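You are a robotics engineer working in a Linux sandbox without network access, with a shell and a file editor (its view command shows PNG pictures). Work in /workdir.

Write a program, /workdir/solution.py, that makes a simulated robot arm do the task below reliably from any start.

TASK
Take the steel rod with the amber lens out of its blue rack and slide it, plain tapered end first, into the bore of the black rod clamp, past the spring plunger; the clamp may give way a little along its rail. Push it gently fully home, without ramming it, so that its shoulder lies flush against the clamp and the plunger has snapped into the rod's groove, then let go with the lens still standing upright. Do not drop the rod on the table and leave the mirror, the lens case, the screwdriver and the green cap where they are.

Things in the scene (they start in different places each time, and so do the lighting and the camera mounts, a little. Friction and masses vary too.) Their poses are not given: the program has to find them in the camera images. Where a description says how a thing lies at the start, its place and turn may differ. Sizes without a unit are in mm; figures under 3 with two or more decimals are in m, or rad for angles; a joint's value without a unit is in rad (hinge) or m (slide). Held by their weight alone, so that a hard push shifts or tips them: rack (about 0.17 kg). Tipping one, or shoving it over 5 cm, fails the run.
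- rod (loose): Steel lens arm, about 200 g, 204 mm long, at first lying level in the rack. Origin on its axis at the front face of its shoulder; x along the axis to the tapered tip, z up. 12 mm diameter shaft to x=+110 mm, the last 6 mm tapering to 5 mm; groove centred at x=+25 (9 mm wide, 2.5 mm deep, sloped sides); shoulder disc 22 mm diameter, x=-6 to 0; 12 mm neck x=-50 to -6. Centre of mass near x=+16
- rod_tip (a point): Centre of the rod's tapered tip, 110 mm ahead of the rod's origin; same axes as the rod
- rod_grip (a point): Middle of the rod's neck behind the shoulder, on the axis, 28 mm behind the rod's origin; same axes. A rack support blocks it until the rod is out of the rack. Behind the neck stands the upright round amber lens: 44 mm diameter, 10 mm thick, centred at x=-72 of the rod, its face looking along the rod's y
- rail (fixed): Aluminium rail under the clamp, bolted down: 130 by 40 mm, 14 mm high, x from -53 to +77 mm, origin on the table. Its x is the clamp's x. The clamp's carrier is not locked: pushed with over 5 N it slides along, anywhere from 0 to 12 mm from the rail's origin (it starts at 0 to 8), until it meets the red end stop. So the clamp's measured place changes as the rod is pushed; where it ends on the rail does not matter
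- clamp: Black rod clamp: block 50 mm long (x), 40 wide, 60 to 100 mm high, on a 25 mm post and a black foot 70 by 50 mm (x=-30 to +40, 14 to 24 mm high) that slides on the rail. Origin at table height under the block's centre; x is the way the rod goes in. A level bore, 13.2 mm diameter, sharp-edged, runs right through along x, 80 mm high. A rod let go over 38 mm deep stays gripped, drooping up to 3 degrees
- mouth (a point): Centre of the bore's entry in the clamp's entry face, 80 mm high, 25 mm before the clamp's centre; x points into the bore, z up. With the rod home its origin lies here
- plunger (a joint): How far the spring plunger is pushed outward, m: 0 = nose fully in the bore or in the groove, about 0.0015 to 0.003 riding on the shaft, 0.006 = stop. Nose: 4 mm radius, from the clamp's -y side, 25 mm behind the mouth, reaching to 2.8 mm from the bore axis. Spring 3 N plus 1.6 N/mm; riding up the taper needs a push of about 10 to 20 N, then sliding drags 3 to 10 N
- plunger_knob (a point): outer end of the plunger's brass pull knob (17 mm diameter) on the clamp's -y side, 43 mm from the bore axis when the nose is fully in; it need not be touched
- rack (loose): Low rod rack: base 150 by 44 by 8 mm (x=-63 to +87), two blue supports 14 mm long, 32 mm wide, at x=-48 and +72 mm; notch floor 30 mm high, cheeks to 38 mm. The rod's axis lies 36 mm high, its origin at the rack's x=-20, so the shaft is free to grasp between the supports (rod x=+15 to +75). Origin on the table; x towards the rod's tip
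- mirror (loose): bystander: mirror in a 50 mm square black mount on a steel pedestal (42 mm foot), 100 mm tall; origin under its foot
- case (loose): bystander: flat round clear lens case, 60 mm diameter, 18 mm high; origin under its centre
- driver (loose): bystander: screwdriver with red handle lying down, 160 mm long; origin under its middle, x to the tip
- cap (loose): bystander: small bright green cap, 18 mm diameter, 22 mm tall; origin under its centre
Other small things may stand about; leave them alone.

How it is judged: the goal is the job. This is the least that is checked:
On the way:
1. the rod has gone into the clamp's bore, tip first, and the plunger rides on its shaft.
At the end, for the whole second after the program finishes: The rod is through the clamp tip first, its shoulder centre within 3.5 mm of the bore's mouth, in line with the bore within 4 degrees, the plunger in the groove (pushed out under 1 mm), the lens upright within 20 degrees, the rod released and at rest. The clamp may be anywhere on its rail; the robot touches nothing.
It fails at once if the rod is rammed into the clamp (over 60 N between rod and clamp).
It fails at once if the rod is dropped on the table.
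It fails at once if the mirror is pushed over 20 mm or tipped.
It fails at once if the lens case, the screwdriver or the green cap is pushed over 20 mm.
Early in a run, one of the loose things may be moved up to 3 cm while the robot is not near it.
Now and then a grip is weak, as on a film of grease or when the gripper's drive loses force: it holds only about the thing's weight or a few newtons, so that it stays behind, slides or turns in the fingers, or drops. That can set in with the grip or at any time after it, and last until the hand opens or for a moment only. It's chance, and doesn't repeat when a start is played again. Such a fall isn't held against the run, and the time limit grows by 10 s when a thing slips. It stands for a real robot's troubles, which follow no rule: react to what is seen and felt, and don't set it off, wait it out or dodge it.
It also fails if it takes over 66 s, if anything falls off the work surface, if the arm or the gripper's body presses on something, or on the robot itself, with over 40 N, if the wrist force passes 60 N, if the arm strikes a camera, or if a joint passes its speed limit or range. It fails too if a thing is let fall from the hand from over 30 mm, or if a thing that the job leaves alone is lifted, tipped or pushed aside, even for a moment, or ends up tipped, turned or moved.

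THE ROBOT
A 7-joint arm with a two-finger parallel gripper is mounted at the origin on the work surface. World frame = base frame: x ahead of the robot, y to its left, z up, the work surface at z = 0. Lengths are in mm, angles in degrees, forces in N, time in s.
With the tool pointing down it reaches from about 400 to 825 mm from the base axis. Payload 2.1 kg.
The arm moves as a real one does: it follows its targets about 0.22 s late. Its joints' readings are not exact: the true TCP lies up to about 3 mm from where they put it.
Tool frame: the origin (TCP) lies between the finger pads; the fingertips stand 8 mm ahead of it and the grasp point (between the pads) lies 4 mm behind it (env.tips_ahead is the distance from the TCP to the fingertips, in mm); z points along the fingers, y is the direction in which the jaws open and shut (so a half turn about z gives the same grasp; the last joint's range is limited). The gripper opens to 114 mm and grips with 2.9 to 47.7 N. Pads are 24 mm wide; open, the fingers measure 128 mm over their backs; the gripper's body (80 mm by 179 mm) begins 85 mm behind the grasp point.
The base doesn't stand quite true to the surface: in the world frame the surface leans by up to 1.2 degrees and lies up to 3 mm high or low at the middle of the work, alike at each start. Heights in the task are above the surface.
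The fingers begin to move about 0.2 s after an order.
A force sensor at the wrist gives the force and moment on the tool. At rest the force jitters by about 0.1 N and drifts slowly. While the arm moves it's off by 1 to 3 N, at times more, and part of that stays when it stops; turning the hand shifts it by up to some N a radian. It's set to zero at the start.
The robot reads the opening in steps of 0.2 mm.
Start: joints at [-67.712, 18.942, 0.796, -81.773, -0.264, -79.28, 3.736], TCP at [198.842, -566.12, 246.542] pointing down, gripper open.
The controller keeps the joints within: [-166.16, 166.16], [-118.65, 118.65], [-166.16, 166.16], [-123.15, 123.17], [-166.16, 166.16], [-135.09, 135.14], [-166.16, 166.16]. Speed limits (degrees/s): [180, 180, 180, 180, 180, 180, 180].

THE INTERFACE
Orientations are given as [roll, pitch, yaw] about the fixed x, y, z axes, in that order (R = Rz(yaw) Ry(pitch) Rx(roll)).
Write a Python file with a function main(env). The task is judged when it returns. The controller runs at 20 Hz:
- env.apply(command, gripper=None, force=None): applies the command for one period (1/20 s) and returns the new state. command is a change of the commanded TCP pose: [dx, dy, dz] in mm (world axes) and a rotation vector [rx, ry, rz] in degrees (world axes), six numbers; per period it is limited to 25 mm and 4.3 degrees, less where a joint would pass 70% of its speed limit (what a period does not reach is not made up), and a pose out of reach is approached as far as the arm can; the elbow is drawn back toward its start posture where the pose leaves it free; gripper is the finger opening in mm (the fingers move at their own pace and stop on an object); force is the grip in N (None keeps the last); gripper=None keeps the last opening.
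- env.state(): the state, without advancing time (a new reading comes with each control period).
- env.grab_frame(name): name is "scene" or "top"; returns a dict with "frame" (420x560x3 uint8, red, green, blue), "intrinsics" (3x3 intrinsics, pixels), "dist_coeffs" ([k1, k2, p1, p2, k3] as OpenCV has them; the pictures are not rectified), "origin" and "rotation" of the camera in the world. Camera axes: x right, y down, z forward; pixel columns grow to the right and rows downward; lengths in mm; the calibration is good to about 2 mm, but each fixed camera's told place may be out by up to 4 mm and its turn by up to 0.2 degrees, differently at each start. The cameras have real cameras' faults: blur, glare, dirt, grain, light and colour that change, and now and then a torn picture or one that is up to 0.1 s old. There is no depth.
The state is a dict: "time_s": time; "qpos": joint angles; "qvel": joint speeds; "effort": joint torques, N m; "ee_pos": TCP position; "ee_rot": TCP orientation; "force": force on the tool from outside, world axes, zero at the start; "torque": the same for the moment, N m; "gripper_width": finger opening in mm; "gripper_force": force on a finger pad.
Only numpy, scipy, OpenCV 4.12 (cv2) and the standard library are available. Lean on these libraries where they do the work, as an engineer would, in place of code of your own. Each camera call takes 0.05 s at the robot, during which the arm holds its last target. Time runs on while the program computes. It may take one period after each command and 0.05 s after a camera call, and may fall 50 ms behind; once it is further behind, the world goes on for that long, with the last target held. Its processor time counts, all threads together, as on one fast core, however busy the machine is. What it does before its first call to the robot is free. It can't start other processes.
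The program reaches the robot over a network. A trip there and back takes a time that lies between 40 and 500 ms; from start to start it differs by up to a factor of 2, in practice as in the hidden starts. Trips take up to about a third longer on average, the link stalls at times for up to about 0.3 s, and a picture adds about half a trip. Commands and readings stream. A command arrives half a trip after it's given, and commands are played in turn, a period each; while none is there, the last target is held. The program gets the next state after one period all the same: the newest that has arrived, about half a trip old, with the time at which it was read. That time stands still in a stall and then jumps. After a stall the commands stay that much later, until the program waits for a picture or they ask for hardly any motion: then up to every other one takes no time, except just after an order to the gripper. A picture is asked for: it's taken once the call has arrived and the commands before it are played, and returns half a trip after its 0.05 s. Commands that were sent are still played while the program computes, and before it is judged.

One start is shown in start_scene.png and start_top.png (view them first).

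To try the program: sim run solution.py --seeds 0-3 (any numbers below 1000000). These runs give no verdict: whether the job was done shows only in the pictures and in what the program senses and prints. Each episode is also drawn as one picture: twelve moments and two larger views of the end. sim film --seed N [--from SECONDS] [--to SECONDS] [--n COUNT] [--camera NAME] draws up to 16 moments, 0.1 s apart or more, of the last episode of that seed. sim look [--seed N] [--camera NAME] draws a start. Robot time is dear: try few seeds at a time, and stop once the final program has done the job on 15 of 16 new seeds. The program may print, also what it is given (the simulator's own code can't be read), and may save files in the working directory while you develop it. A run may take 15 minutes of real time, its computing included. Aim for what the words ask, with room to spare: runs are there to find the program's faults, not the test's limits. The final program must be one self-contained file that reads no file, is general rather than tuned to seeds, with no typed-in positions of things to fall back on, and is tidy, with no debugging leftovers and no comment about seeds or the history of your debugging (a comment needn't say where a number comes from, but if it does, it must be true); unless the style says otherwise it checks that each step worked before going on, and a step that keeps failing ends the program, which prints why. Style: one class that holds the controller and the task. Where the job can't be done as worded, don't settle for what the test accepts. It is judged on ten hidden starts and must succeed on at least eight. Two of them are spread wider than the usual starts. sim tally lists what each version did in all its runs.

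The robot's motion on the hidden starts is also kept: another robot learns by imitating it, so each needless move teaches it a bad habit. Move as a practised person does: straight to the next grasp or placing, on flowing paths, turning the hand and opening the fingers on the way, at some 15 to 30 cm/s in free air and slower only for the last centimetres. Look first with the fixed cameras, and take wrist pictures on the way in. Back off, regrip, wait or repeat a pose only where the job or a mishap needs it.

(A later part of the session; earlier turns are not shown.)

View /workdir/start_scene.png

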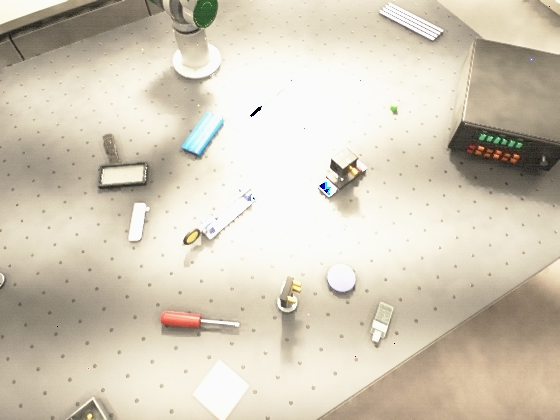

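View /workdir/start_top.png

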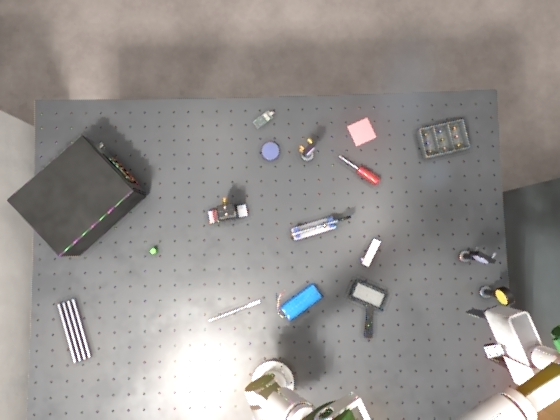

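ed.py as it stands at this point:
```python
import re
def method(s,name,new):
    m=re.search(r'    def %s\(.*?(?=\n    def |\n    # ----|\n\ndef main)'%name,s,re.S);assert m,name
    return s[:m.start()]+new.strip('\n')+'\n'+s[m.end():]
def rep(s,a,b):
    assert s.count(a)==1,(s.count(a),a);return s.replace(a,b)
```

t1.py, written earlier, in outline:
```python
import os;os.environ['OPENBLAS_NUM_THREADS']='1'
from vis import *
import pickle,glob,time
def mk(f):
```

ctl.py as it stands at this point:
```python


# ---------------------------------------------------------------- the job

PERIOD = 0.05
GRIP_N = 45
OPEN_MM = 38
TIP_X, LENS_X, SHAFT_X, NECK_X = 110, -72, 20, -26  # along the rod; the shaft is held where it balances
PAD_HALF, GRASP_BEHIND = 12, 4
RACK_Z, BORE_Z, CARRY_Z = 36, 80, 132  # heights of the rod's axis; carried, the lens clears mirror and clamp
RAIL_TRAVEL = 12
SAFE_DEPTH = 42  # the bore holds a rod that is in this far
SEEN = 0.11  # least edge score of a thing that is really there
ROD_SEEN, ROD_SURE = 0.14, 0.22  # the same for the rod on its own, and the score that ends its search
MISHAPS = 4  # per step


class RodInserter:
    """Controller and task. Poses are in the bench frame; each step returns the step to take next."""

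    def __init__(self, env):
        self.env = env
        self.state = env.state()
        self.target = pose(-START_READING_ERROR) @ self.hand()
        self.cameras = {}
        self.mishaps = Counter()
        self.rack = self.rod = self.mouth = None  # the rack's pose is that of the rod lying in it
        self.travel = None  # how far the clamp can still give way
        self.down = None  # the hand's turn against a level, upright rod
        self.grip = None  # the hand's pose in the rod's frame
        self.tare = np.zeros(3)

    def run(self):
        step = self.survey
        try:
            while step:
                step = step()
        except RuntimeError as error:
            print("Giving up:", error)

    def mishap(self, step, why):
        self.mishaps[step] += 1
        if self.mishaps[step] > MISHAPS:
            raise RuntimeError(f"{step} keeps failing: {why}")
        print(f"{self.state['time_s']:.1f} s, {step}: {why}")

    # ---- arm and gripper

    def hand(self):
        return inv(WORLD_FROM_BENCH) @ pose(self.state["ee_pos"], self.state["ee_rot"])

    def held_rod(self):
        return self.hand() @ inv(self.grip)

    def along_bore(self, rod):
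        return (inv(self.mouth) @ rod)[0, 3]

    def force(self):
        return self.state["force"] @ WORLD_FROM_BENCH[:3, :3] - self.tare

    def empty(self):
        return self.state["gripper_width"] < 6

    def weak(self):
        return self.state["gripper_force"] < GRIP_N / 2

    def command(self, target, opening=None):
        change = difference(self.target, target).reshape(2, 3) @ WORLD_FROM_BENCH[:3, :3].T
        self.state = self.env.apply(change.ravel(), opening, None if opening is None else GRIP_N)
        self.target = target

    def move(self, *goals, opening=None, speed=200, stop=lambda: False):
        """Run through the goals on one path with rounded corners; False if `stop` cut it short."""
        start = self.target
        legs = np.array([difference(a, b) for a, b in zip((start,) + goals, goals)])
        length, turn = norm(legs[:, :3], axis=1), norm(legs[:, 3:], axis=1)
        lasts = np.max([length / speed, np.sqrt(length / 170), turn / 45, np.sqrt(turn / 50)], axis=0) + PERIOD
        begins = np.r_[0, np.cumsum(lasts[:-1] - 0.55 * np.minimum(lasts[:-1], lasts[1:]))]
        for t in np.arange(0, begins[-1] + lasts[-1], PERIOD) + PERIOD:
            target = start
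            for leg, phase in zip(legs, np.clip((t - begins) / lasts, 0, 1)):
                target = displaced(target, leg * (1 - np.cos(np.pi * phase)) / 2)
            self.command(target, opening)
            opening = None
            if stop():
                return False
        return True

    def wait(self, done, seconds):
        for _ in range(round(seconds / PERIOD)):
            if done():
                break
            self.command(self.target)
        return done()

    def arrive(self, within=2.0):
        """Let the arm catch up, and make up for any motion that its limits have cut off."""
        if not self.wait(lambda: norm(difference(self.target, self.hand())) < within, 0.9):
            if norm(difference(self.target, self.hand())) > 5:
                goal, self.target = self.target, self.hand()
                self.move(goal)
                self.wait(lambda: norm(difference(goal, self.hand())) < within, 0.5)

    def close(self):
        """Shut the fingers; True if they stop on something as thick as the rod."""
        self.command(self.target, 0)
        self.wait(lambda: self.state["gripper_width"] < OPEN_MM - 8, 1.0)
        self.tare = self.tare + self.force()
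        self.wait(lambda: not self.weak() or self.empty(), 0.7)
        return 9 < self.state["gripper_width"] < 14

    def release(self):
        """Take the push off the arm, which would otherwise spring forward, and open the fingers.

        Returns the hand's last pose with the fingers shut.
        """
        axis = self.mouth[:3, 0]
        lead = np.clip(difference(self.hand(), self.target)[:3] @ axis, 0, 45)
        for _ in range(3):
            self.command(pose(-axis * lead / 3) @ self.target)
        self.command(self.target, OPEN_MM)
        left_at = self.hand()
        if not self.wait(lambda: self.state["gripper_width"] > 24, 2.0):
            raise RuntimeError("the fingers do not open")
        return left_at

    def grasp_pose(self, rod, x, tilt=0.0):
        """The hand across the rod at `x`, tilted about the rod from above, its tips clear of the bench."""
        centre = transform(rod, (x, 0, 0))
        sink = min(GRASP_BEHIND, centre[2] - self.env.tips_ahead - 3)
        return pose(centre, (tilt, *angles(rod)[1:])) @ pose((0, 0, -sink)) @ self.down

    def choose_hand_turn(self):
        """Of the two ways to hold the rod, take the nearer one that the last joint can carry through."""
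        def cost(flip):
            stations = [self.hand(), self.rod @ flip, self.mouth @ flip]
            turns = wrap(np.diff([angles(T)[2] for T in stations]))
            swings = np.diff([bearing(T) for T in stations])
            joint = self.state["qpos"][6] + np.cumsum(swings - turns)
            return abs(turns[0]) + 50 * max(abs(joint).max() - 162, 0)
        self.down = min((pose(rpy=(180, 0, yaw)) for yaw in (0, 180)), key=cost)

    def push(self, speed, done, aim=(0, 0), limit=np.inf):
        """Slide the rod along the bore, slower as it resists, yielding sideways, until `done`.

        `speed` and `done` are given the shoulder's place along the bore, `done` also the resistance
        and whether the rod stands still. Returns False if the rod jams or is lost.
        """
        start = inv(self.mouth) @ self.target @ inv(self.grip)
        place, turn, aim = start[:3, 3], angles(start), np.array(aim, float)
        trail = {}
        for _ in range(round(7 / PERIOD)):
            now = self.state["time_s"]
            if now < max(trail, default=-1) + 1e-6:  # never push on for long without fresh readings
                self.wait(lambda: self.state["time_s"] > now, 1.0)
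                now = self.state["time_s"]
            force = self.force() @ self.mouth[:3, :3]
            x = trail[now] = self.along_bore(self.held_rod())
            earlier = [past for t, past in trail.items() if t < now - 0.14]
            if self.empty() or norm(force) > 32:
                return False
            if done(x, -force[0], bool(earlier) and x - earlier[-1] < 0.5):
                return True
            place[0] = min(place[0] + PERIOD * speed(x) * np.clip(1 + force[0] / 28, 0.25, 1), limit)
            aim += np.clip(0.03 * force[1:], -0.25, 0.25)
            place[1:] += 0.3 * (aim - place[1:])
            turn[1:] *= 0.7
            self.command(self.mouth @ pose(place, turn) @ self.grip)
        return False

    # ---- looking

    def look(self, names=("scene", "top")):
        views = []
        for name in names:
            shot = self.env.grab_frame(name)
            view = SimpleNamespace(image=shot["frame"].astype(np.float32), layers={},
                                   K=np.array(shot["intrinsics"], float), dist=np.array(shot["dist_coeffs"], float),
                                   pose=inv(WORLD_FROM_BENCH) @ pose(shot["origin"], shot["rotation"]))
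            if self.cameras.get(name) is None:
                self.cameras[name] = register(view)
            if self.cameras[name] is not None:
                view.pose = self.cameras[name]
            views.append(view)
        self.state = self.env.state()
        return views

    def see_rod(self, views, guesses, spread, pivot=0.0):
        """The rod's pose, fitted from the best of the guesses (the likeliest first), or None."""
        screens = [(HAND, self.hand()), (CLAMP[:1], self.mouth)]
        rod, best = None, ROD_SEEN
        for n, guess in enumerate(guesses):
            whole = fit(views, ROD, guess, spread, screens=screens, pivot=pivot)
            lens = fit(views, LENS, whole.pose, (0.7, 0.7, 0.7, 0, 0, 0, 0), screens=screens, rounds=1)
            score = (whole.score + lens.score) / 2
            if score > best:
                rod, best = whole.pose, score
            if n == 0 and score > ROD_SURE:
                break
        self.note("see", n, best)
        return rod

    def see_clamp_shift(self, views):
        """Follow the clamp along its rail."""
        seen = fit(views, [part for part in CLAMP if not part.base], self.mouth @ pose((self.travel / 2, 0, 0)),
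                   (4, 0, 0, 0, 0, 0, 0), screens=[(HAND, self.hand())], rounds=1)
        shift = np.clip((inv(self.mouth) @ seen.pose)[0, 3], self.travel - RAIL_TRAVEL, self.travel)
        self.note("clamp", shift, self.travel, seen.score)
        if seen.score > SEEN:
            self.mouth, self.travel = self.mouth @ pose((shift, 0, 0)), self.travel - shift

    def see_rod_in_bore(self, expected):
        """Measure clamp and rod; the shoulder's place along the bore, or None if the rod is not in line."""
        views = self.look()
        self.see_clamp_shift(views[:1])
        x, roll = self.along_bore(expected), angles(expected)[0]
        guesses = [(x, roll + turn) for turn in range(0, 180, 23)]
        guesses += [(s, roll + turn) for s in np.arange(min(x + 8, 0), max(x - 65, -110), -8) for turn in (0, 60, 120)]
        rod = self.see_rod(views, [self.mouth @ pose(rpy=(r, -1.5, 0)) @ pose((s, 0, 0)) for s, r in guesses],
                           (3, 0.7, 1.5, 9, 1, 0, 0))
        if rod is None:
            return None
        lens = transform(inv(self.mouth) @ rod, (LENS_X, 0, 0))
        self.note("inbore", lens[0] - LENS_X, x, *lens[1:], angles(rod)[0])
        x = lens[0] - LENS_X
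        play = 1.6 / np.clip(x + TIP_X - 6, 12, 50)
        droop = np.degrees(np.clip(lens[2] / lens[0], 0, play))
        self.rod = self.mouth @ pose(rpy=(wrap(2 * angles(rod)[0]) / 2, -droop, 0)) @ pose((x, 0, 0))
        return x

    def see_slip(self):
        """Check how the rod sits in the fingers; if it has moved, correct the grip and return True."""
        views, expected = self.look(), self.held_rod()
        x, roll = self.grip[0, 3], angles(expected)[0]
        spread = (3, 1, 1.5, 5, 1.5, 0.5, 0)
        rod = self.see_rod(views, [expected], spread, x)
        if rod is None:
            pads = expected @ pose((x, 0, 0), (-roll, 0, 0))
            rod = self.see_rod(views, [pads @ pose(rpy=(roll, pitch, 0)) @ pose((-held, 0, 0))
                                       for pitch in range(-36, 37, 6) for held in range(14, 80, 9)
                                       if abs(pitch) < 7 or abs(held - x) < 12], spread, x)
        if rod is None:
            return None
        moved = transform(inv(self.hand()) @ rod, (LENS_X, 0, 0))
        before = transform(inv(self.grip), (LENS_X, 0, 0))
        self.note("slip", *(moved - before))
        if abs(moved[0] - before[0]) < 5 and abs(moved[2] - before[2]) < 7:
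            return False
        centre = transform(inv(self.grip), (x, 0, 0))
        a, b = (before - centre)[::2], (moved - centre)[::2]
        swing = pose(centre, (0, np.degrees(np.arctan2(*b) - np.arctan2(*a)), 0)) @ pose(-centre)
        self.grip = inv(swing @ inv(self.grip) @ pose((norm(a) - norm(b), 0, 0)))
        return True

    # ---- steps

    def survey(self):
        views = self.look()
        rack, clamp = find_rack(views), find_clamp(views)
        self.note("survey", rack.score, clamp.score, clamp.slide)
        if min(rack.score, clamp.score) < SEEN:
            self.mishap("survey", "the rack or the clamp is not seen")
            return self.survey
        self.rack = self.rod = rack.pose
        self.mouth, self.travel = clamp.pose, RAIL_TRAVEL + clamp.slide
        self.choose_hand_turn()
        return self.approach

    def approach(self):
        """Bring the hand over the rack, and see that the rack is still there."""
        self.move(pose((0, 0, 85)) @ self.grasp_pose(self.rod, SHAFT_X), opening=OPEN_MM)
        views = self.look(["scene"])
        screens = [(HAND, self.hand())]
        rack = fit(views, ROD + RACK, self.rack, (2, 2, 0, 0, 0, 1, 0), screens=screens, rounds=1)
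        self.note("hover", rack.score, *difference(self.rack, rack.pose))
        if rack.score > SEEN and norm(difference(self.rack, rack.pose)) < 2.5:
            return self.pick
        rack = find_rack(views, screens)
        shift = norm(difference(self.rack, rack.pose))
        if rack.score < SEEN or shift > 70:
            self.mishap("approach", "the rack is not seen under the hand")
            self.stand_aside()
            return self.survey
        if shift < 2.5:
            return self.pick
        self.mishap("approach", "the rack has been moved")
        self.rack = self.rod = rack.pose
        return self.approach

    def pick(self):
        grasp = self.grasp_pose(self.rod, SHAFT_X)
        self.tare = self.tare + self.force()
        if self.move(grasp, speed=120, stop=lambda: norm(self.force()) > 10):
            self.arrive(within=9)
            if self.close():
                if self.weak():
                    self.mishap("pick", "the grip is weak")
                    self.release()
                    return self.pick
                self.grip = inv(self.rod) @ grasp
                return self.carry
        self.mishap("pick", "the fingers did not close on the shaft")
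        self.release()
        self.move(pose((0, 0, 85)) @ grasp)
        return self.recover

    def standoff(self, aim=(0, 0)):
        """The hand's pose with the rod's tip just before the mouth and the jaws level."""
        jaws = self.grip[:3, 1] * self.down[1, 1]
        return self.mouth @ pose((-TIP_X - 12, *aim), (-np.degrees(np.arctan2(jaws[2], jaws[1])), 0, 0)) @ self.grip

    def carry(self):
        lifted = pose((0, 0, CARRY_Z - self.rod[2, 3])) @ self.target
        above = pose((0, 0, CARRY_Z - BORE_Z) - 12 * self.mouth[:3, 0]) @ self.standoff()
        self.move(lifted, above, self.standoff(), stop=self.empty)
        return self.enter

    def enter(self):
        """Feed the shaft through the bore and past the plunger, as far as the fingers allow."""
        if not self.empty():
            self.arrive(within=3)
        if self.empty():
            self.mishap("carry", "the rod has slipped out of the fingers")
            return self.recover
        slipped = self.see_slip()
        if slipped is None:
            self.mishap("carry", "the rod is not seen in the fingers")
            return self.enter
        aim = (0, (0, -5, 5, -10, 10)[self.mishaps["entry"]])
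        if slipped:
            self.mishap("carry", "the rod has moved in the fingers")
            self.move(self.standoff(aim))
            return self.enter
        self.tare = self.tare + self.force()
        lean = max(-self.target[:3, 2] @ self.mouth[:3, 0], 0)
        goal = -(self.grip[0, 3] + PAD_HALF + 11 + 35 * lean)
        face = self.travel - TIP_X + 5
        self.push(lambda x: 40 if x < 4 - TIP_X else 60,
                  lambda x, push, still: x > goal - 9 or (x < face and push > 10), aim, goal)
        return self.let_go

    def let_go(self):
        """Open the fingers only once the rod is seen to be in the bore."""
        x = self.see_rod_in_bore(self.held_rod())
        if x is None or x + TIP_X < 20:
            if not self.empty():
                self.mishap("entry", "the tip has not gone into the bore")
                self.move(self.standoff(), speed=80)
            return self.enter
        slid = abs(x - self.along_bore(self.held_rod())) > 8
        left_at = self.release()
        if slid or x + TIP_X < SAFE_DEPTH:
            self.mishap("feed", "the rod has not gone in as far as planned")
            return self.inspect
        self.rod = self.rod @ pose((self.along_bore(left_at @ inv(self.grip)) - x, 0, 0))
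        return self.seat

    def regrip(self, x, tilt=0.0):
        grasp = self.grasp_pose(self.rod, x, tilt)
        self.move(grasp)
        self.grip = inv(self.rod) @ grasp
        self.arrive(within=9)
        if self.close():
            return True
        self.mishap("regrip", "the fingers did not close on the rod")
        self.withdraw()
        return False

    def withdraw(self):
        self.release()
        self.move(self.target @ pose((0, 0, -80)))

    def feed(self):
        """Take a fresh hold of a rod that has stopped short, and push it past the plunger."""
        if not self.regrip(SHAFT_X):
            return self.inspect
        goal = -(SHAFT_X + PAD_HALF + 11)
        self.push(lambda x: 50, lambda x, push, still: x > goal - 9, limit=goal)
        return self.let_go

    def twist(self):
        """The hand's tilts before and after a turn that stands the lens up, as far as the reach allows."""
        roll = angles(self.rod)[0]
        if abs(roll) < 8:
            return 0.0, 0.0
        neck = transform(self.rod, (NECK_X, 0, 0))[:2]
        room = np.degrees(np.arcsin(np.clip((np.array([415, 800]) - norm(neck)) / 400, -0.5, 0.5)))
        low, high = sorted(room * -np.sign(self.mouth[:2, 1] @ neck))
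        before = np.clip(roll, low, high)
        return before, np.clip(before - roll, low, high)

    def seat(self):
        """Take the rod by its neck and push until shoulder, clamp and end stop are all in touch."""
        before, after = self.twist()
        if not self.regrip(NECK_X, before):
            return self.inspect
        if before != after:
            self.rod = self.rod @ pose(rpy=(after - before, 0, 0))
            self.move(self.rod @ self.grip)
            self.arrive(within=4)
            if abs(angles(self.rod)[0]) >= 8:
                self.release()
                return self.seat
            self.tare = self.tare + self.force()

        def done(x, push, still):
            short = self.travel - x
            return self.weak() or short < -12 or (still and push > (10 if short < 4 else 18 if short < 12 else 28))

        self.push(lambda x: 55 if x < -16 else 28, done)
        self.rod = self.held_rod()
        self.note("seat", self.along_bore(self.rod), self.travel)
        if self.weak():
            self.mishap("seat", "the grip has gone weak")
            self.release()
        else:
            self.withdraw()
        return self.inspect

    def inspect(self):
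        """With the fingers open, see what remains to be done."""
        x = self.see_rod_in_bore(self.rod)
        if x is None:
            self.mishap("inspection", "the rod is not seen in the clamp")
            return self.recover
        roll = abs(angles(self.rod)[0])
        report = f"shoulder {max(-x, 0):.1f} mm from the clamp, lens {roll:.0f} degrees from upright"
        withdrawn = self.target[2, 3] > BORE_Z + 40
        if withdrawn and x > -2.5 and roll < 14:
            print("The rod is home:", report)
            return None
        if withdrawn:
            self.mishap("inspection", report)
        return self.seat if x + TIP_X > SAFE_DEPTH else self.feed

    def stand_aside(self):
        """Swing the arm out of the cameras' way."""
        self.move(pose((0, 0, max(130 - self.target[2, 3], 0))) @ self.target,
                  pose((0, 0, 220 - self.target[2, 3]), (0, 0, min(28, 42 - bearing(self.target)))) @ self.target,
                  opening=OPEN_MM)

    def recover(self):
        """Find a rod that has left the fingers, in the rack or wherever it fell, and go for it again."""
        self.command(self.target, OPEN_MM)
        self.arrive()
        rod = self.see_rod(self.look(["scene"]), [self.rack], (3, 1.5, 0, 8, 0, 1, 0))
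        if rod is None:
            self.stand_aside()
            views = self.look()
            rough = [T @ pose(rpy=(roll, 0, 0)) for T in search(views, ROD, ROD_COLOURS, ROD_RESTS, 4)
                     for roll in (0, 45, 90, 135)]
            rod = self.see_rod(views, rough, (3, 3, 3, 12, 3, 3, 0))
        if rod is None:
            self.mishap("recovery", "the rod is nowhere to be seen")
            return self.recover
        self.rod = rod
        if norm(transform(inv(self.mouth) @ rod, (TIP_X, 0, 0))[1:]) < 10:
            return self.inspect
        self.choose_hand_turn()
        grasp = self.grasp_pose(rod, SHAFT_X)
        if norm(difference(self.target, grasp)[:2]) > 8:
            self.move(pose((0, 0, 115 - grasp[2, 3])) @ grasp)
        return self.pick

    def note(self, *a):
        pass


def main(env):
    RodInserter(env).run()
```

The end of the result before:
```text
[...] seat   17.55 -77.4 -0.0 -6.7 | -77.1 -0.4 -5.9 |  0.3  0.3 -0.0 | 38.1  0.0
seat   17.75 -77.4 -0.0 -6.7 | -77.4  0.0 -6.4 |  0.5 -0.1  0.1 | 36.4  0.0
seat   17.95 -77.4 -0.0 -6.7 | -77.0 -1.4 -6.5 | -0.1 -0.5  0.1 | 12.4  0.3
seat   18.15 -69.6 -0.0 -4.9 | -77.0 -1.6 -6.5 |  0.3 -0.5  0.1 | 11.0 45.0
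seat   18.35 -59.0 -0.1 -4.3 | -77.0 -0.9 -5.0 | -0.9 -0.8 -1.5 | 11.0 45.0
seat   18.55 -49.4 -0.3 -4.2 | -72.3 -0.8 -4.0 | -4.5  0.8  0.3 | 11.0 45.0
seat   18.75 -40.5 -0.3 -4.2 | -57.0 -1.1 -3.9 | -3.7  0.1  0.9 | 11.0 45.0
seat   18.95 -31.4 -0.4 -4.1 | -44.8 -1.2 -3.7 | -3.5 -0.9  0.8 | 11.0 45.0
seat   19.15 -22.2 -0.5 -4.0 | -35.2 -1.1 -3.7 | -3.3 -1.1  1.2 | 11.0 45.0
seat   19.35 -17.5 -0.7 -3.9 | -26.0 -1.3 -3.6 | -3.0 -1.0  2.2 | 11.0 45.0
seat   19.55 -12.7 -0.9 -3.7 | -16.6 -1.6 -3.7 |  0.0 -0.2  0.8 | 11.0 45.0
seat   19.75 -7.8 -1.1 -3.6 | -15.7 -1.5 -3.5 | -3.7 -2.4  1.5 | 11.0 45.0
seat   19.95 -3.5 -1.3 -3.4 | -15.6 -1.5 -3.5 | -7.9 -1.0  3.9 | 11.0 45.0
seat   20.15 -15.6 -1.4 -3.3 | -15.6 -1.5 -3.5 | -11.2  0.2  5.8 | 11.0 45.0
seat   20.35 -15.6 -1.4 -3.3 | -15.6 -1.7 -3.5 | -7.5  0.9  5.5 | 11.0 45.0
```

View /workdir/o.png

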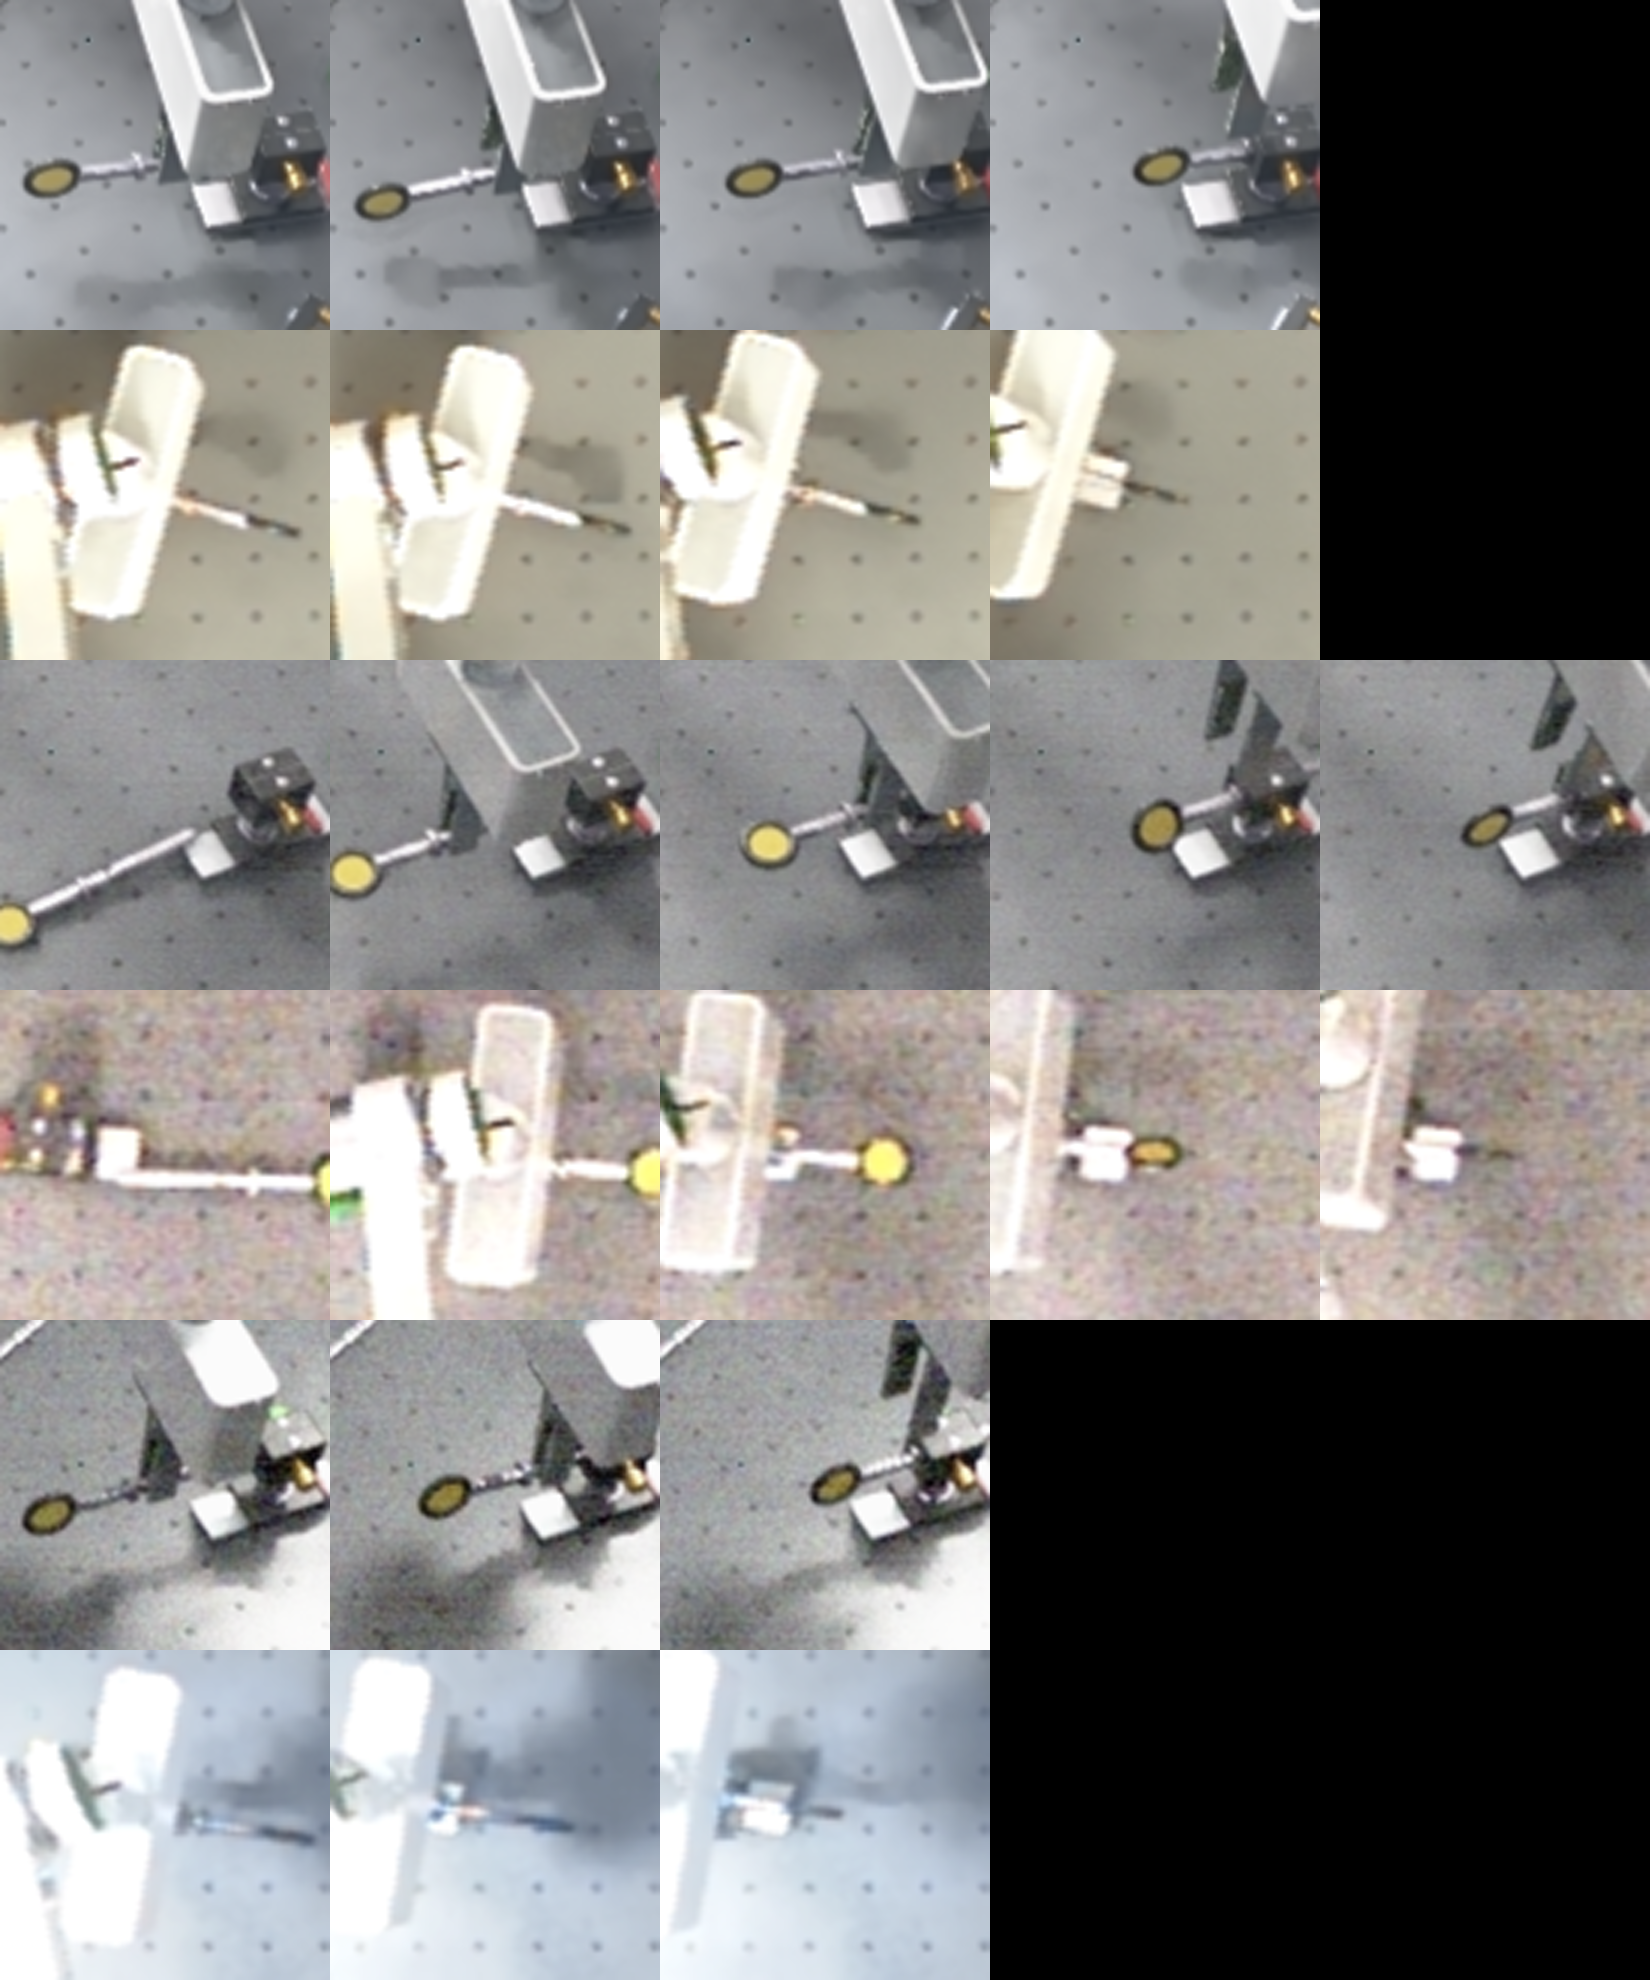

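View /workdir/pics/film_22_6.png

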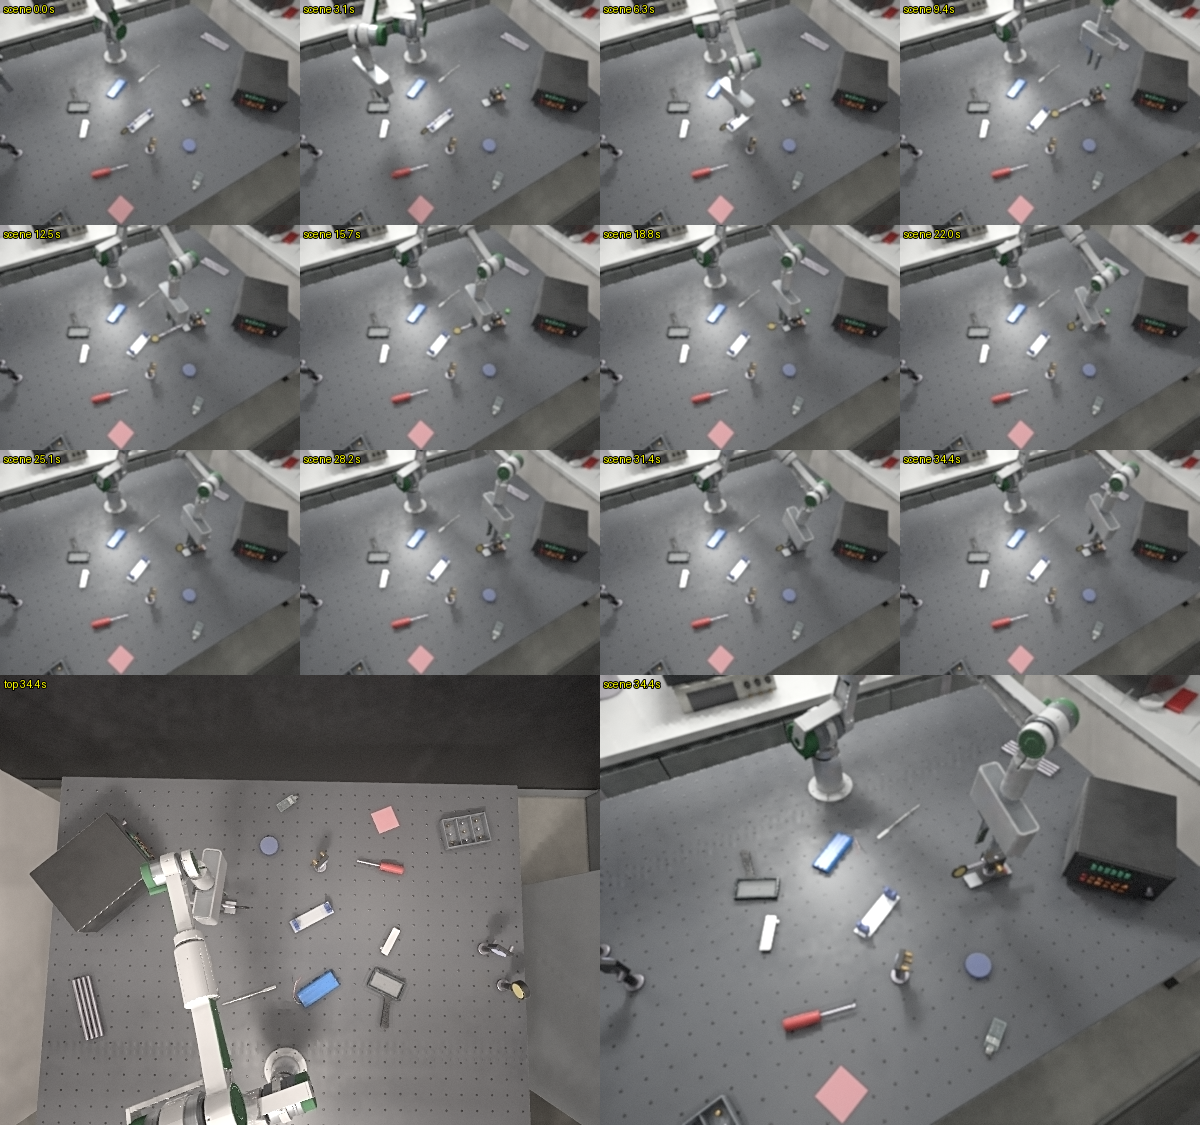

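```bash
cd /workdir; python3 - <<'E'
from ed import *
s=open('ctl.py').read()
s=rep(s,"20, -26","20, -28")
s=rep(s,"MISHAPS = 4  # per step","""UPRIGHT = 10  # a lens that leans less than this is left as it is
AIMS = ((0, 0), (0, 0), (0, -5), (0, 5), (5, 0), (-5, 0))  # offsets across the mouth, one for each try
MISHAPS = len(AIMS) - 1  # allowed in each step""")
s=method(s,'release','''
    def release(self):
        """Take the load off the springy arm, so that it does not jump, and open the fingers.

        Returns the hand's last pose with the fingers shut.
        """
        axes = self.mouth[:3, :3]
        lead = difference(self.hand(), self.target)[:3] @ axes
        load = self.force() @ axes
        load[0] = min(load[0] + ARM_STIFFNESS * lead[0], 0)
        relief = axes @ (np.clip(load * (1.4, 0.7, 0.2), -8, 8) - lead)
        for opening in (None, None, OPEN_MM):
            self.command(pose(relief / 3) @ self.target, opening)
        left_at = self.hand()
        if not self.wait(lambda: self.state["gripper_width"] > 24, 2.0):
            raise RuntimeError("the fingers do not open")
        return left_at
''')
s=rep(s,"GRIP_N = 45\n","ARM_STIFFNESS = 0.5  # N/mm, along the bore\nGRIP_N = 45\n")
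s=rep(s,'''            place[0] = min(place[0] + PERIOD * speed(x) * np.clip(1 + force[0] / 28, 0.25, 1), limit)
            aim += np.clip(0.03 * force[1:], -0.25, 0.25)''','''            place[0] += PERIOD * speed(x) * np.clip(1 + force[0] / 28, 0.25, 1)
            place[0] = min(place[0], limit + max(-force[0] - 5, 0) / ARM_STIFFNESS)
            aim += np.clip(force[1:] * (0.06, 0.03), -0.3, 0.3)''')
s=rep(s,'''            view = SimpleNamespace(image=shot["frame"].astype(np.float32), layers={},''','''            self.state = self.env.state()
            view = SimpleNamespace(image=shot["frame"].astype(np.float32), layers={}, hand=self.hand(),''')
s=rep(s,'''        self.state = self.env.state()
        return views''','''        return views''')
s=rep(s,"spread, pivot=0.0):","spread, pivot=0.0, least=ROD_SEEN, enough=ROD_SURE):")
s=rep(s,"None, ROD_SEEN","None, least");s=rep(s,"score > ROD_SURE","score > enough")
s=rep(s,"[(HAND, self.hand()), (CLAMP","[(HAND, views[0].hand), (CLAMP");s=rep(s,"screens=[(HAND, self.hand())]","screens=[(HAND, views[0].hand)]")
s=rep(s,"def see_rod_in_bore(self, expected)","def see_rod_in_bore(self, views, expected)")
s=rep(s,'''        views = self.look()
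        self.see_clamp_shift''','''        self.see_clamp_shift''')
s=rep(s,"play = 1.6 / np.clip(x + TIP_X - 6, 12, 50)","play = 1.6 / np.clip(x + TIP_X - 12, 8, 50)")
s=rep(s,"self.see_rod_in_bore(self.rod)","self.see_rod_in_bore(self.look(), self.rod)")
s=rep(s,'''[self.mouth @ pose(rpy=(r, -1.5, 0)) @ pose((s, 0, 0)) for s, r in guesses],
                           (3, 0.7, 1.5, 9, 1, 0, 0))''','''[self.in_bore(s, r, droop) for s, r in guesses
                                   for droop in np.arange(1, max_droop(s), 3)], (3, 0.7, 1.5, 9, 1, 0, 0))''')
a=s.index("        play = 1.6");b=s.index("        return x\n")
s=s[:a]+'''        droop = np.clip(np.degrees(lens[2] / lens[0]), 0, max_droop(x))
        self.rod = self.in_bore(x, wrap(2 * angles(rod)[0]) / 2, droop)
'''+s[b:]
s=rep(s,'''class RodInserter''','''def max_droop(x):
    """How far a rod can hang down in the bore with its shoulder at x."""
    return np.degrees(1.6 / np.clip(x + TIP_X - 12, 8, 50))


class RodInserter''')
s=rep(s,'''    def force(self):''','''    def in_bore(self, x, roll, droop):
        return self.mouth @ pose(rpy=(roll, -droop, 0)) @ pose((x, 0, 0))

    def shift_clamp(self, shift):
        self.mouth, self.travel = self.mouth @ pose((shift, 0, 0)), self.travel - shift

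    def zero_force(self):
        self.tare += self.force()

    def force(self):''')
s=s.replace("self.tare = self.tare + self.force()","self.zero_force()")
s=rep(s,"            self.mouth, self.travel = self.mouth @ pose((shift, 0, 0)), self.travel - shift","            self.shift_clamp(shift)")
s=method(s,'see_slip','''
    def see_slip(self):
        """Whether the lens has left the place where the grip should put it."""
        views = self.look()
        expected = views[0].hand @ inv(self.grip)
        rod = self.see_rod(views, [expected], (3, 1, 1.5, 9, 1.5, 0.5, 0), SHAFT_X)
        if rod is None:
            return True
        moved = (transform(rod, (LENS_X, 0, 0)) - transform(expected, (LENS_X, 0, 0))) @ self.mouth[:3, :3]
        self.note("slip", *moved)
        return abs(moved[0]) > 5 or abs(moved[2]) > 6
''')
a=s.index("    def standoff");b=s.index("    def regrip")
s=s[:a]+'''    def standoff(self, raised=False):
        """The hand's pose, jaws level, with the rod's tip just before the mouth, or raised above that."""
        jaws = self.grip[:3, 1] * self.down[1, 1]
        place = (-TIP_X - 24, 0, CARRY_Z - BORE_Z) if raised else (-TIP_X - 12, 0, 0)
        return self.mouth @ pose(place, (-np.degrees(np.arctan2(jaws[2], jaws[1])), 0, 0)) @ self.grip

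    def carry(self):
        """Lift the rod and bring it before the mouth; set it back if the grip fails during the lift."""
        grasp = self.target

        def failing():
            return self.empty() or (self.weak() and norm(difference(grasp, self.target)[:2]) < 20)

        lifted = pose((0, 0, CARRY_Z - self.rod[2, 3])) @ grasp
        if self.move(lifted, self.standoff(raised=True), self.standoff(), stop=failing) or self.empty():
            return self.enter
        self.mishap("carry", "the grip has gone weak")
        self.move(pose((0, 0, 25)) @ grasp, pose((0, 0, 1)) @ grasp, stop=self.empty)
        self.arrive(within=5)
        self.release()
        self.move(lifted)
        return self.recover

    def enter(self):
        """Feed the shaft into the bore and past the plunger, as far as the fingers allow."""
        if not self.empty():
            self.arrive(within=3)
        if self.empty():
            self.mishap("carry", "the rod has slipped out of the fingers")
            return self.recover
        if self.see_slip():
            self.mishap("carry", "the rod has moved in the fingers")
            return self.measure_grip
        self.zero_force()
        lean = max(-self.target[:3, 2] @ self.mouth[:3, 0], 0)
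        goal = -(self.grip[0, 3] + FINGER_ROOM + 35 * lean)
        face = self.travel - TIP_X + 5
        self.push(lambda x: 40 if x < 4 - TIP_X else 60,
                  lambda x, push, still: x > goal - 9 or (x < face and push > 10),
                  AIMS[self.mishaps["entry"]], goal)
        return self.let_go

    def measure_grip(self):
        """Show both ends of the rod to the scene camera, and find how it now sits in the fingers."""
        raised = self.standoff(raised=True)
        sight = self.scene_eye - raised[:3, 3]
        turn = wrap(2 * (np.degrees(np.arctan2(sight[1], sight[0])) + 90 - angles(self.mouth)[2])) / 2
        turn = np.clip(turn, *(self.state["qpos"][6] + np.array([-WRIST_RANGE, WRIST_RANGE])))
        self.move(displaced(raised, np.array([0, 0, 0, 0, 0, turn])), stop=self.empty)
        self.arrive()
        if self.empty():
            return self.enter
        x, (roll, pitch, yaw) = self.grip[0, 3], angles(self.held_rod())
        pads = transform(self.held_rod(), (x, 0, 0))
        guesses = [(x, r, 0) for r in range(0, 180, 30)]
        guesses += [(held, 0, p) for p in range(-42, 43, 6) for held in range(14, 80, 9) if abs(p) < 7 or held < 35]
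        rod = self.see_rod(self.look(["scene"]),
                           [pose(pads, (roll + r, pitch + p, yaw)) @ pose((-held, 0, 0)) for held, r, p in guesses],
                           (3, 0.5, 4, 9, 2, 0.3, 0), x, enough=1)
        if rod is None:
            self.mishap("carry", "the rod is not seen in the fingers")
            return self.measure_grip
        self.grip = inv(rod) @ self.hand()
        self.note("grip", *self.grip[:3, 3], *angles(rod))
        self.move(self.standoff(raised=True), self.standoff(), stop=self.empty)
        return self.enter

    def let_go(self):
        """Open the fingers only once the rod is seen to be in the bore."""
        views = self.look()
        expected = views[0].hand @ inv(self.grip)
        x = self.see_rod_in_bore(views, expected)
        if x is None or x + TIP_X < PLUNGER_DEPTH:
            if self.empty():
                return self.enter
            self.mishap("entry", "the tip has not gone into the bore")
            self.move(self.standoff(), speed=80)
            return self.measure_grip if self.mishaps["entry"] == 1 else self.enter
        crept = difference(views[0].hand, self.release())[:3] @ self.mouth[:3, 0]
        if abs(x - self.along_bore(expected)) > 8 or x + TIP_X < SAFE_DEPTH:
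            self.mishap("feed", "the rod has not gone in as far as planned")
            return self.inspect
        self.rod = self.rod @ pose((crept, 0, 0))
        return self.seat

'''+s[b:]
s=rep(s,"SHAFT_X + PAD_HALF + 11","SHAFT_X + FINGER_ROOM")
s=rep(s,"PAD_HALF, GRASP_BEHIND = 12, 4","GRASP_BEHIND = 4\nFINGER_ROOM = 23  # kept between the middle of the pads and the clamp's face\nWRIST_RANGE = 162")
s=rep(s,"SAFE_DEPTH = 42","PLUNGER_DEPTH = 20  # a tip that is in this far has about reached the plunger\nSAFE_DEPTH = 42")
s=rep(s,"max() - 162","max() - WRIST_RANGE")
s=rep(s,"        self.cameras = {}\n","        self.cameras = {}\n        self.scene_eye = None\n")
s=rep(s,"        self.mouth, self.travel = clamp.pose","        self.scene_eye = views[0].pose[:3, 3]\n        self.mouth, self.travel = clamp.pose")
s=rep(s,'''        views = self.look(["scene"])
        screens''','''        if self.mishaps["rack check"]:  # it has just been measured a second time, in clear view
            return self.pick
        views = self.look(["scene"])
        screens''')
s=rep(s,'''self.mishap("approach", "the rack is not seen''','''self.mishap("rack check", "the rack is not seen''')
s=rep(s,"abs(roll) < 8","abs(roll) < UPRIGHT")
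s=rep(s,'''            if abs(angles(self.rod)[0]) >= 8:
                self.release()
                return self.seat''','''            if abs(angles(self.rod)[0]) >= UPRIGHT or abs(after - before) > 40:
                self.mishap("twist", "the lens lay far over")
                self.release()
                return self.inspect''')
s=rep(s,'''        else:
            self.withdraw()
        return self.inspect''','''        else:
            self.shift_clamp(self.travel)
            self.rod = self.in_bore(min(self.along_bore(self.rod), 0), angles(self.rod)[0], 0)
            self.withdraw()
        return self.inspect''')
s=rep(s,"roll < 14","roll < 15")
s=rep(s,"(3, 1.5, 0, 8, 0, 1, 0))","(3, 1.5, 0, 8, 0, 1, 0), least=ROD_SURE)")
s=rep(s,"(3, 3, 3, 12, 3, 3, 0))","(3, 3, 3, 12, 3, 3, 0), enough=1)")
open('ctl.py','w').write(s)
E
cat > t4.py <<'E'
from t1 import *
for fn in glob.glob('data/g_*'):
    s,fr=pickle.load(open(fn,'rb'))
    for k in(0,1):
        a,b=[cv2.GaussianBlur(fr[k+j]['frame'].mean(2),(0,0),1) for j in(0,2)];d=a-b;d-=cv2.GaussianBlur(d,(0,0),4)
        print((abs(d)>20).sum(),end=' ')
        if (abs(d)>20).sum()>300: cv2.imwrite('torn.png',np.hstack([a,b,128+2*d]));print(fn,k)
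print()
s,fr=pickle.load(open('data/g_3b12d640.pkl','rb'))
f=dict(fr[0]);f['frame']=cv2.imread('start_scene.png')[...,::-1].copy();v=mk(f)
r,c=find_rack([v]),find_clamp([v]);print(r.score,c.score,fit([v],LENS,r.pose,[1,1,1,0,0,0,0]).score)
cv2.imwrite('o.png',np.hstack([draw(v,ROD+RACK,r,52),draw(v,CLAMP,c,36)]))
E
python3 t4.py; cat vis.py ctl.py dev.py > e.py; sim run e.py --seeds 7-14
```

View /workdir/o.png

```text
0 0 0 0 0 3 0 0 0 14 0 292 0 1328 data/g_396e746a.pkl 1
31 0 0 2563 data/g_3b2b4233.pkl 1
1 0 0 0 0 0 48 0 0 0 11 0 0 0 
0.19388749354405516 0.0583370822396179 0.39209520430288386
seed 7: ran (17.01 s, 1.05 s of it while the program computed)
  peaks (forces smoothed over 0.04 s; joint_speed as a share of its limit): {'wrist_N': 15.24, 'joint_speed': 0.31}
  printed:
      0.2 survey 0.21 0.28 -2.32
      3.4 hover 0.20 0.26 0.11 0.00 0.00 0.00 0.14
      7.7 see 0.00 0.32
      7.7 slip -1.21 2.81 -3.17
      9.7 clamp -0.99 9.68 0.26
      9.7 see 0.00 0.30
      9.7 inbore -46.91 -43.99 2.36 -3.29 -0.88
      13.6 seat 13.22 10.67
      15.6 clamp -1.21 0.00 0.18
      15.6 see 0.00 0.31
      15.6 inbore 2.14 1.21 1.71 -5.09 -1.95
    The rod is home: shoulder 0.0 mm from the clamp, lens 2 degrees from upright
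    data/r_96590.pkl survey 0.0 approach 0.2 pick 3.4 carry 4.8 enter 7.2 let_go 9.4 seat 10.2 inspect 15.1
seed 8: ran (16.3 s, 1.23 s of it while the program computed)
  peaks (forces smoothed over 0.04 s; joint_speed as a share of its limit): {'wrist_N': 11.91, 'joint_speed': 0.41}
  printed:
      0.3 survey 0.24 0.25 -7.24
      3.5 hover 0.23 -0.77 0.14 0.00 0.00 0.00 -0.27
      8.2 see 0.00 0.29
      8.2 slip -0.69 1.06 1.47
      10.2 clamp 3.47 4.76 0.19
      10.2 see 0.00 0.24
      10.2 inbore -51.34 -48.79 2.04 -1.25 0.59
      13.4 seat -0.89 1.29
      14.9 clamp -0.29 0.00 0.15
      14.9 see 0.00 0.24
      14.9 inbore 1.35 -1.90 0.37 -2.35 2.71
    The rod is home: shoulder 0.0 mm from the clamp, lens 3 degrees from upright
    data/r_98517.pkl survey 0.0 approach 0.3 pick 3.5 carry 4.9 enter 7.7 let_go 10.0 seat 10.7 inspect 14.6
seed 9: ran (20.72 s, 1.58 s of it while the program computed)
  peaks (forces smoothed over 0.04 s; joint_speed as a share of its limit): {'wrist_N': 12.76, 'joint_speed': 0.37}
  printed:
      0.2 survey 0.23 0.23 -6.11
      5.0 hover 0.28 -0.09 0.34 0.00 0.00 0.00 -0.00
    6.6 s, carry: the grip has gone weak
      9.1 see 0.00 0.38
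      12.8 see 0.00 0.38
      12.8 slip 1.86 2.46 -2.49
      14.8 clamp 5.89 5.89 0.17
      14.8 see 0.00 0.30
      14.8 inbore -53.31 -52.16 2.51 -1.93 -9.38
      17.9 seat -1.25 0.00
      19.4 clamp -1.91 0.00 0.19
      19.4 see 0.00 0.31
      19.4 inbore 1.98 0.66 -0.33 -2.37 -9.87
    The rod is home: shoulder 0.0 mm from the clamp, lens 10 degrees from upright
    data/r_96455.pkl survey 0.0 approach 0.2 pick 5.0 carry 6.4 recover 8.7 pick 9.1 carry 10.6 enter 12.3 let_go 14.6 seat 15.3 inspect 19.2
seed 10: ran (15.78 s, 0.97 s of it while the program computed)
  peaks (forces smoothed over 0.04 s; joint_speed as a share of its limit): {'wrist_N': 19.47, 'joint_speed': 0.4}
  printed:
      0.2 survey 0.25 0.24 -4.16
      3.3 hover 0.24 -0.13 0.33 0.00 0.00 0.00 0.07
      7.0 see 0.00 0.40
      7.0 slip 0.07 2.64 -0.52
      9.0 clamp -0.85 7.84 0.18
      9.0 see 0.00 0.35
      9.0 inbore -49.25 -44.80 0.01 1.03 1.29
      12.9 seat 4.26 8.68
      14.4 clamp 0.00 0.00 0.22
      14.4 see 0.00 0.37
      14.4 inbore -0.97 -4.42 -0.79 -0.78 3.11
    The rod is home: shoulder 1.0 mm from the clamp, lens 3 degrees from upright
    data/r_100019.pkl survey 0.0 approach 0.2 pick 3.3 carry 4.7 enter 6.5 let_go 8.8 seat 9.5 inspect 14.2
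seed 11: ran (15.93 s, 1.32 s of it while the program computed)
  peaks (forces smoothed over 0.04 s; joint_speed as a share of its limit): {'wrist_N': 13.42, 'joint_speed': 0.45}
  printed:
      0.2 survey 0.17 0.20 -0.27
      3.6 hover 0.24 -0.62 -0.59 0.00 0.00 0.00 0.52
      7.6 see 0.00 0.33
      7.6 slip -1.25 1.33 1.06
      9.5 clamp 1.07 11.73 0.26
      9.5 see 0.00 0.34
      9.5 inbore -51.43 -46.77 0.89 0.88 0.76
      13.0 seat 7.19 10.65
      14.5 clamp -0.46 0.00 0.23
      14.5 see 0.00 0.32
      14.5 inbore -0.47 -3.01 0.56 -2.66 3.38
    The rod is home: shoulder 0.5 mm from the clamp, lens 3 degrees from upright
    data/r_97178.pkl survey 0.0 approach 0.2 pick 3.6 carry 5.0 enter 7.0 let_go 9.3 seat 10.0 inspect 14.2
seed 12: ran (15.93 s, 0.8 s of it while the program computed)
  peaks (forces smoothed over 0.04 s; joint_speed as a share of its limit): {'wrist_N': 12.05, 'joint_speed': 0.25}
  printed:
      0.2 survey 0.24 0.28 -2.35
      3.7 hover 0.20 0.31 0.48 0.00 0.00 0.00 0.05
      7.5 see 0.00 0.33
      7.5 slip -0.06 2.60 -2.56
      9.5 clamp 0.17 9.65 0.18
      9.5 see 0.00 0.33
      9.5 inbore -48.17 -44.71 3.34 -3.95 -0.52
      13.0 seat 7.58 9.48
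      14.5 clamp -0.24 0.00 0.24
      14.5 see 0.00 0.31
      14.5 inbore -0.01 -1.66 0.98 -2.95 -1.06
    The rod is home: shoulder 0.0 mm from the clamp, lens 1 degrees from upright
    data/r_100268.pkl survey 0.0 approach 0.2 pick 3.7 carry 5.1 enter 6.9 let_go 9.2 seat 10.0 inspect 14.3
seed 13: ran (16.73 s, 1.46 s of it while the program computed)
  peaks (forces smoothed over 0.04 s; joint_speed as a share of its limit): {'wrist_N': 12.44, 'joint_speed': 0.37}
  printed:
      0.2 survey 0.20 0.26 -0.42
      4.8 hover 0.20 -0.25 -0.20 0.00 0.00 0.00 -0.44
      8.3 see 0.00 0.30
      8.3 slip -1.29 3.48 -2.63
      10.3 clamp 0.71 11.58 0.18
      10.3 see 0.00 0.25
      10.3 inbore -50.07 -45.60 2.47 -0.90 1.47
      13.9 seat 8.63 10.87
      15.4 clamp 0.00 0.00 0.19
      15.4 see 0.00 0.24
      15.4 inbore -0.53 -2.24 -0.80 -0.73 2.90
    The rod is home: shoulder 0.5 mm from the clamp, lens 3 degrees from upright
    data/r_96680.pkl survey 0.0 approach 0.2 pick 4.8 carry 6.2 enter 7.8 let_go 10.1 seat 10.8 inspect 15.1
seed 14: ran (16.7 s, 1.22 s of it while the program computed)
  peaks (forces smoothed over 0.04 s; joint_speed as a share of its limit): {'wrist_N': 11.38, 'joint_speed': 0.45}
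  printed:
      0.2 survey 0.16 0.25 -5.03
      4.8 hover 0.13 -1.33 0.06 0.00 0.00 0.00 1.87
      8.5 see 0.00 0.29
      8.5 slip 1.02 2.35 -4.23
      10.5 clamp 6.97 6.97 0.17
      10.5 see 0.00 0.22
      10.5 inbore -48.29 -51.67 -0.41 -9.10 9.60
      13.9 seat 4.78 0.00
      15.4 clamp 0.00 0.00 0.11
      15.4 see 0.00 0.23
      15.4 inbore -1.74 0.00 -0.02 0.65 7.28
    The rod is home: shoulder 1.7 mm from the clamp, lens 7 degrees from upright
    data/r_96730.pkl survey 0.0 approach 0.2 pick 4.8 carry 6.2 enter 8.0 let_go 10.3 seat 11.1 inspect 15.1
seed 7 drawn, picture: /workdir/pics/film_31_7.png
seed 8 drawn, picture: /workdir/pics/film_31_8.png
seed 9 drawn, picture: /workdir/pics/film_31_9.png
seed 10 drawn, picture: /workdir/pics/film_31_10.png
seed 11 drawn, picture: /workdir/pics/film_31_11.png
seed 12 drawn, picture: /workdir/pics/film_31_12.png
seed 13 drawn, picture: /workdir/pics/film_31_13.png
seed 14 drawn, picture: /workdir/pics/film_31_14.png
8 run
[ WARN:0@9.104] global loadsave.cpp:1063 imwrite_ Unsupported depth image for selected encoder is fallbacked to CV_8U.
```

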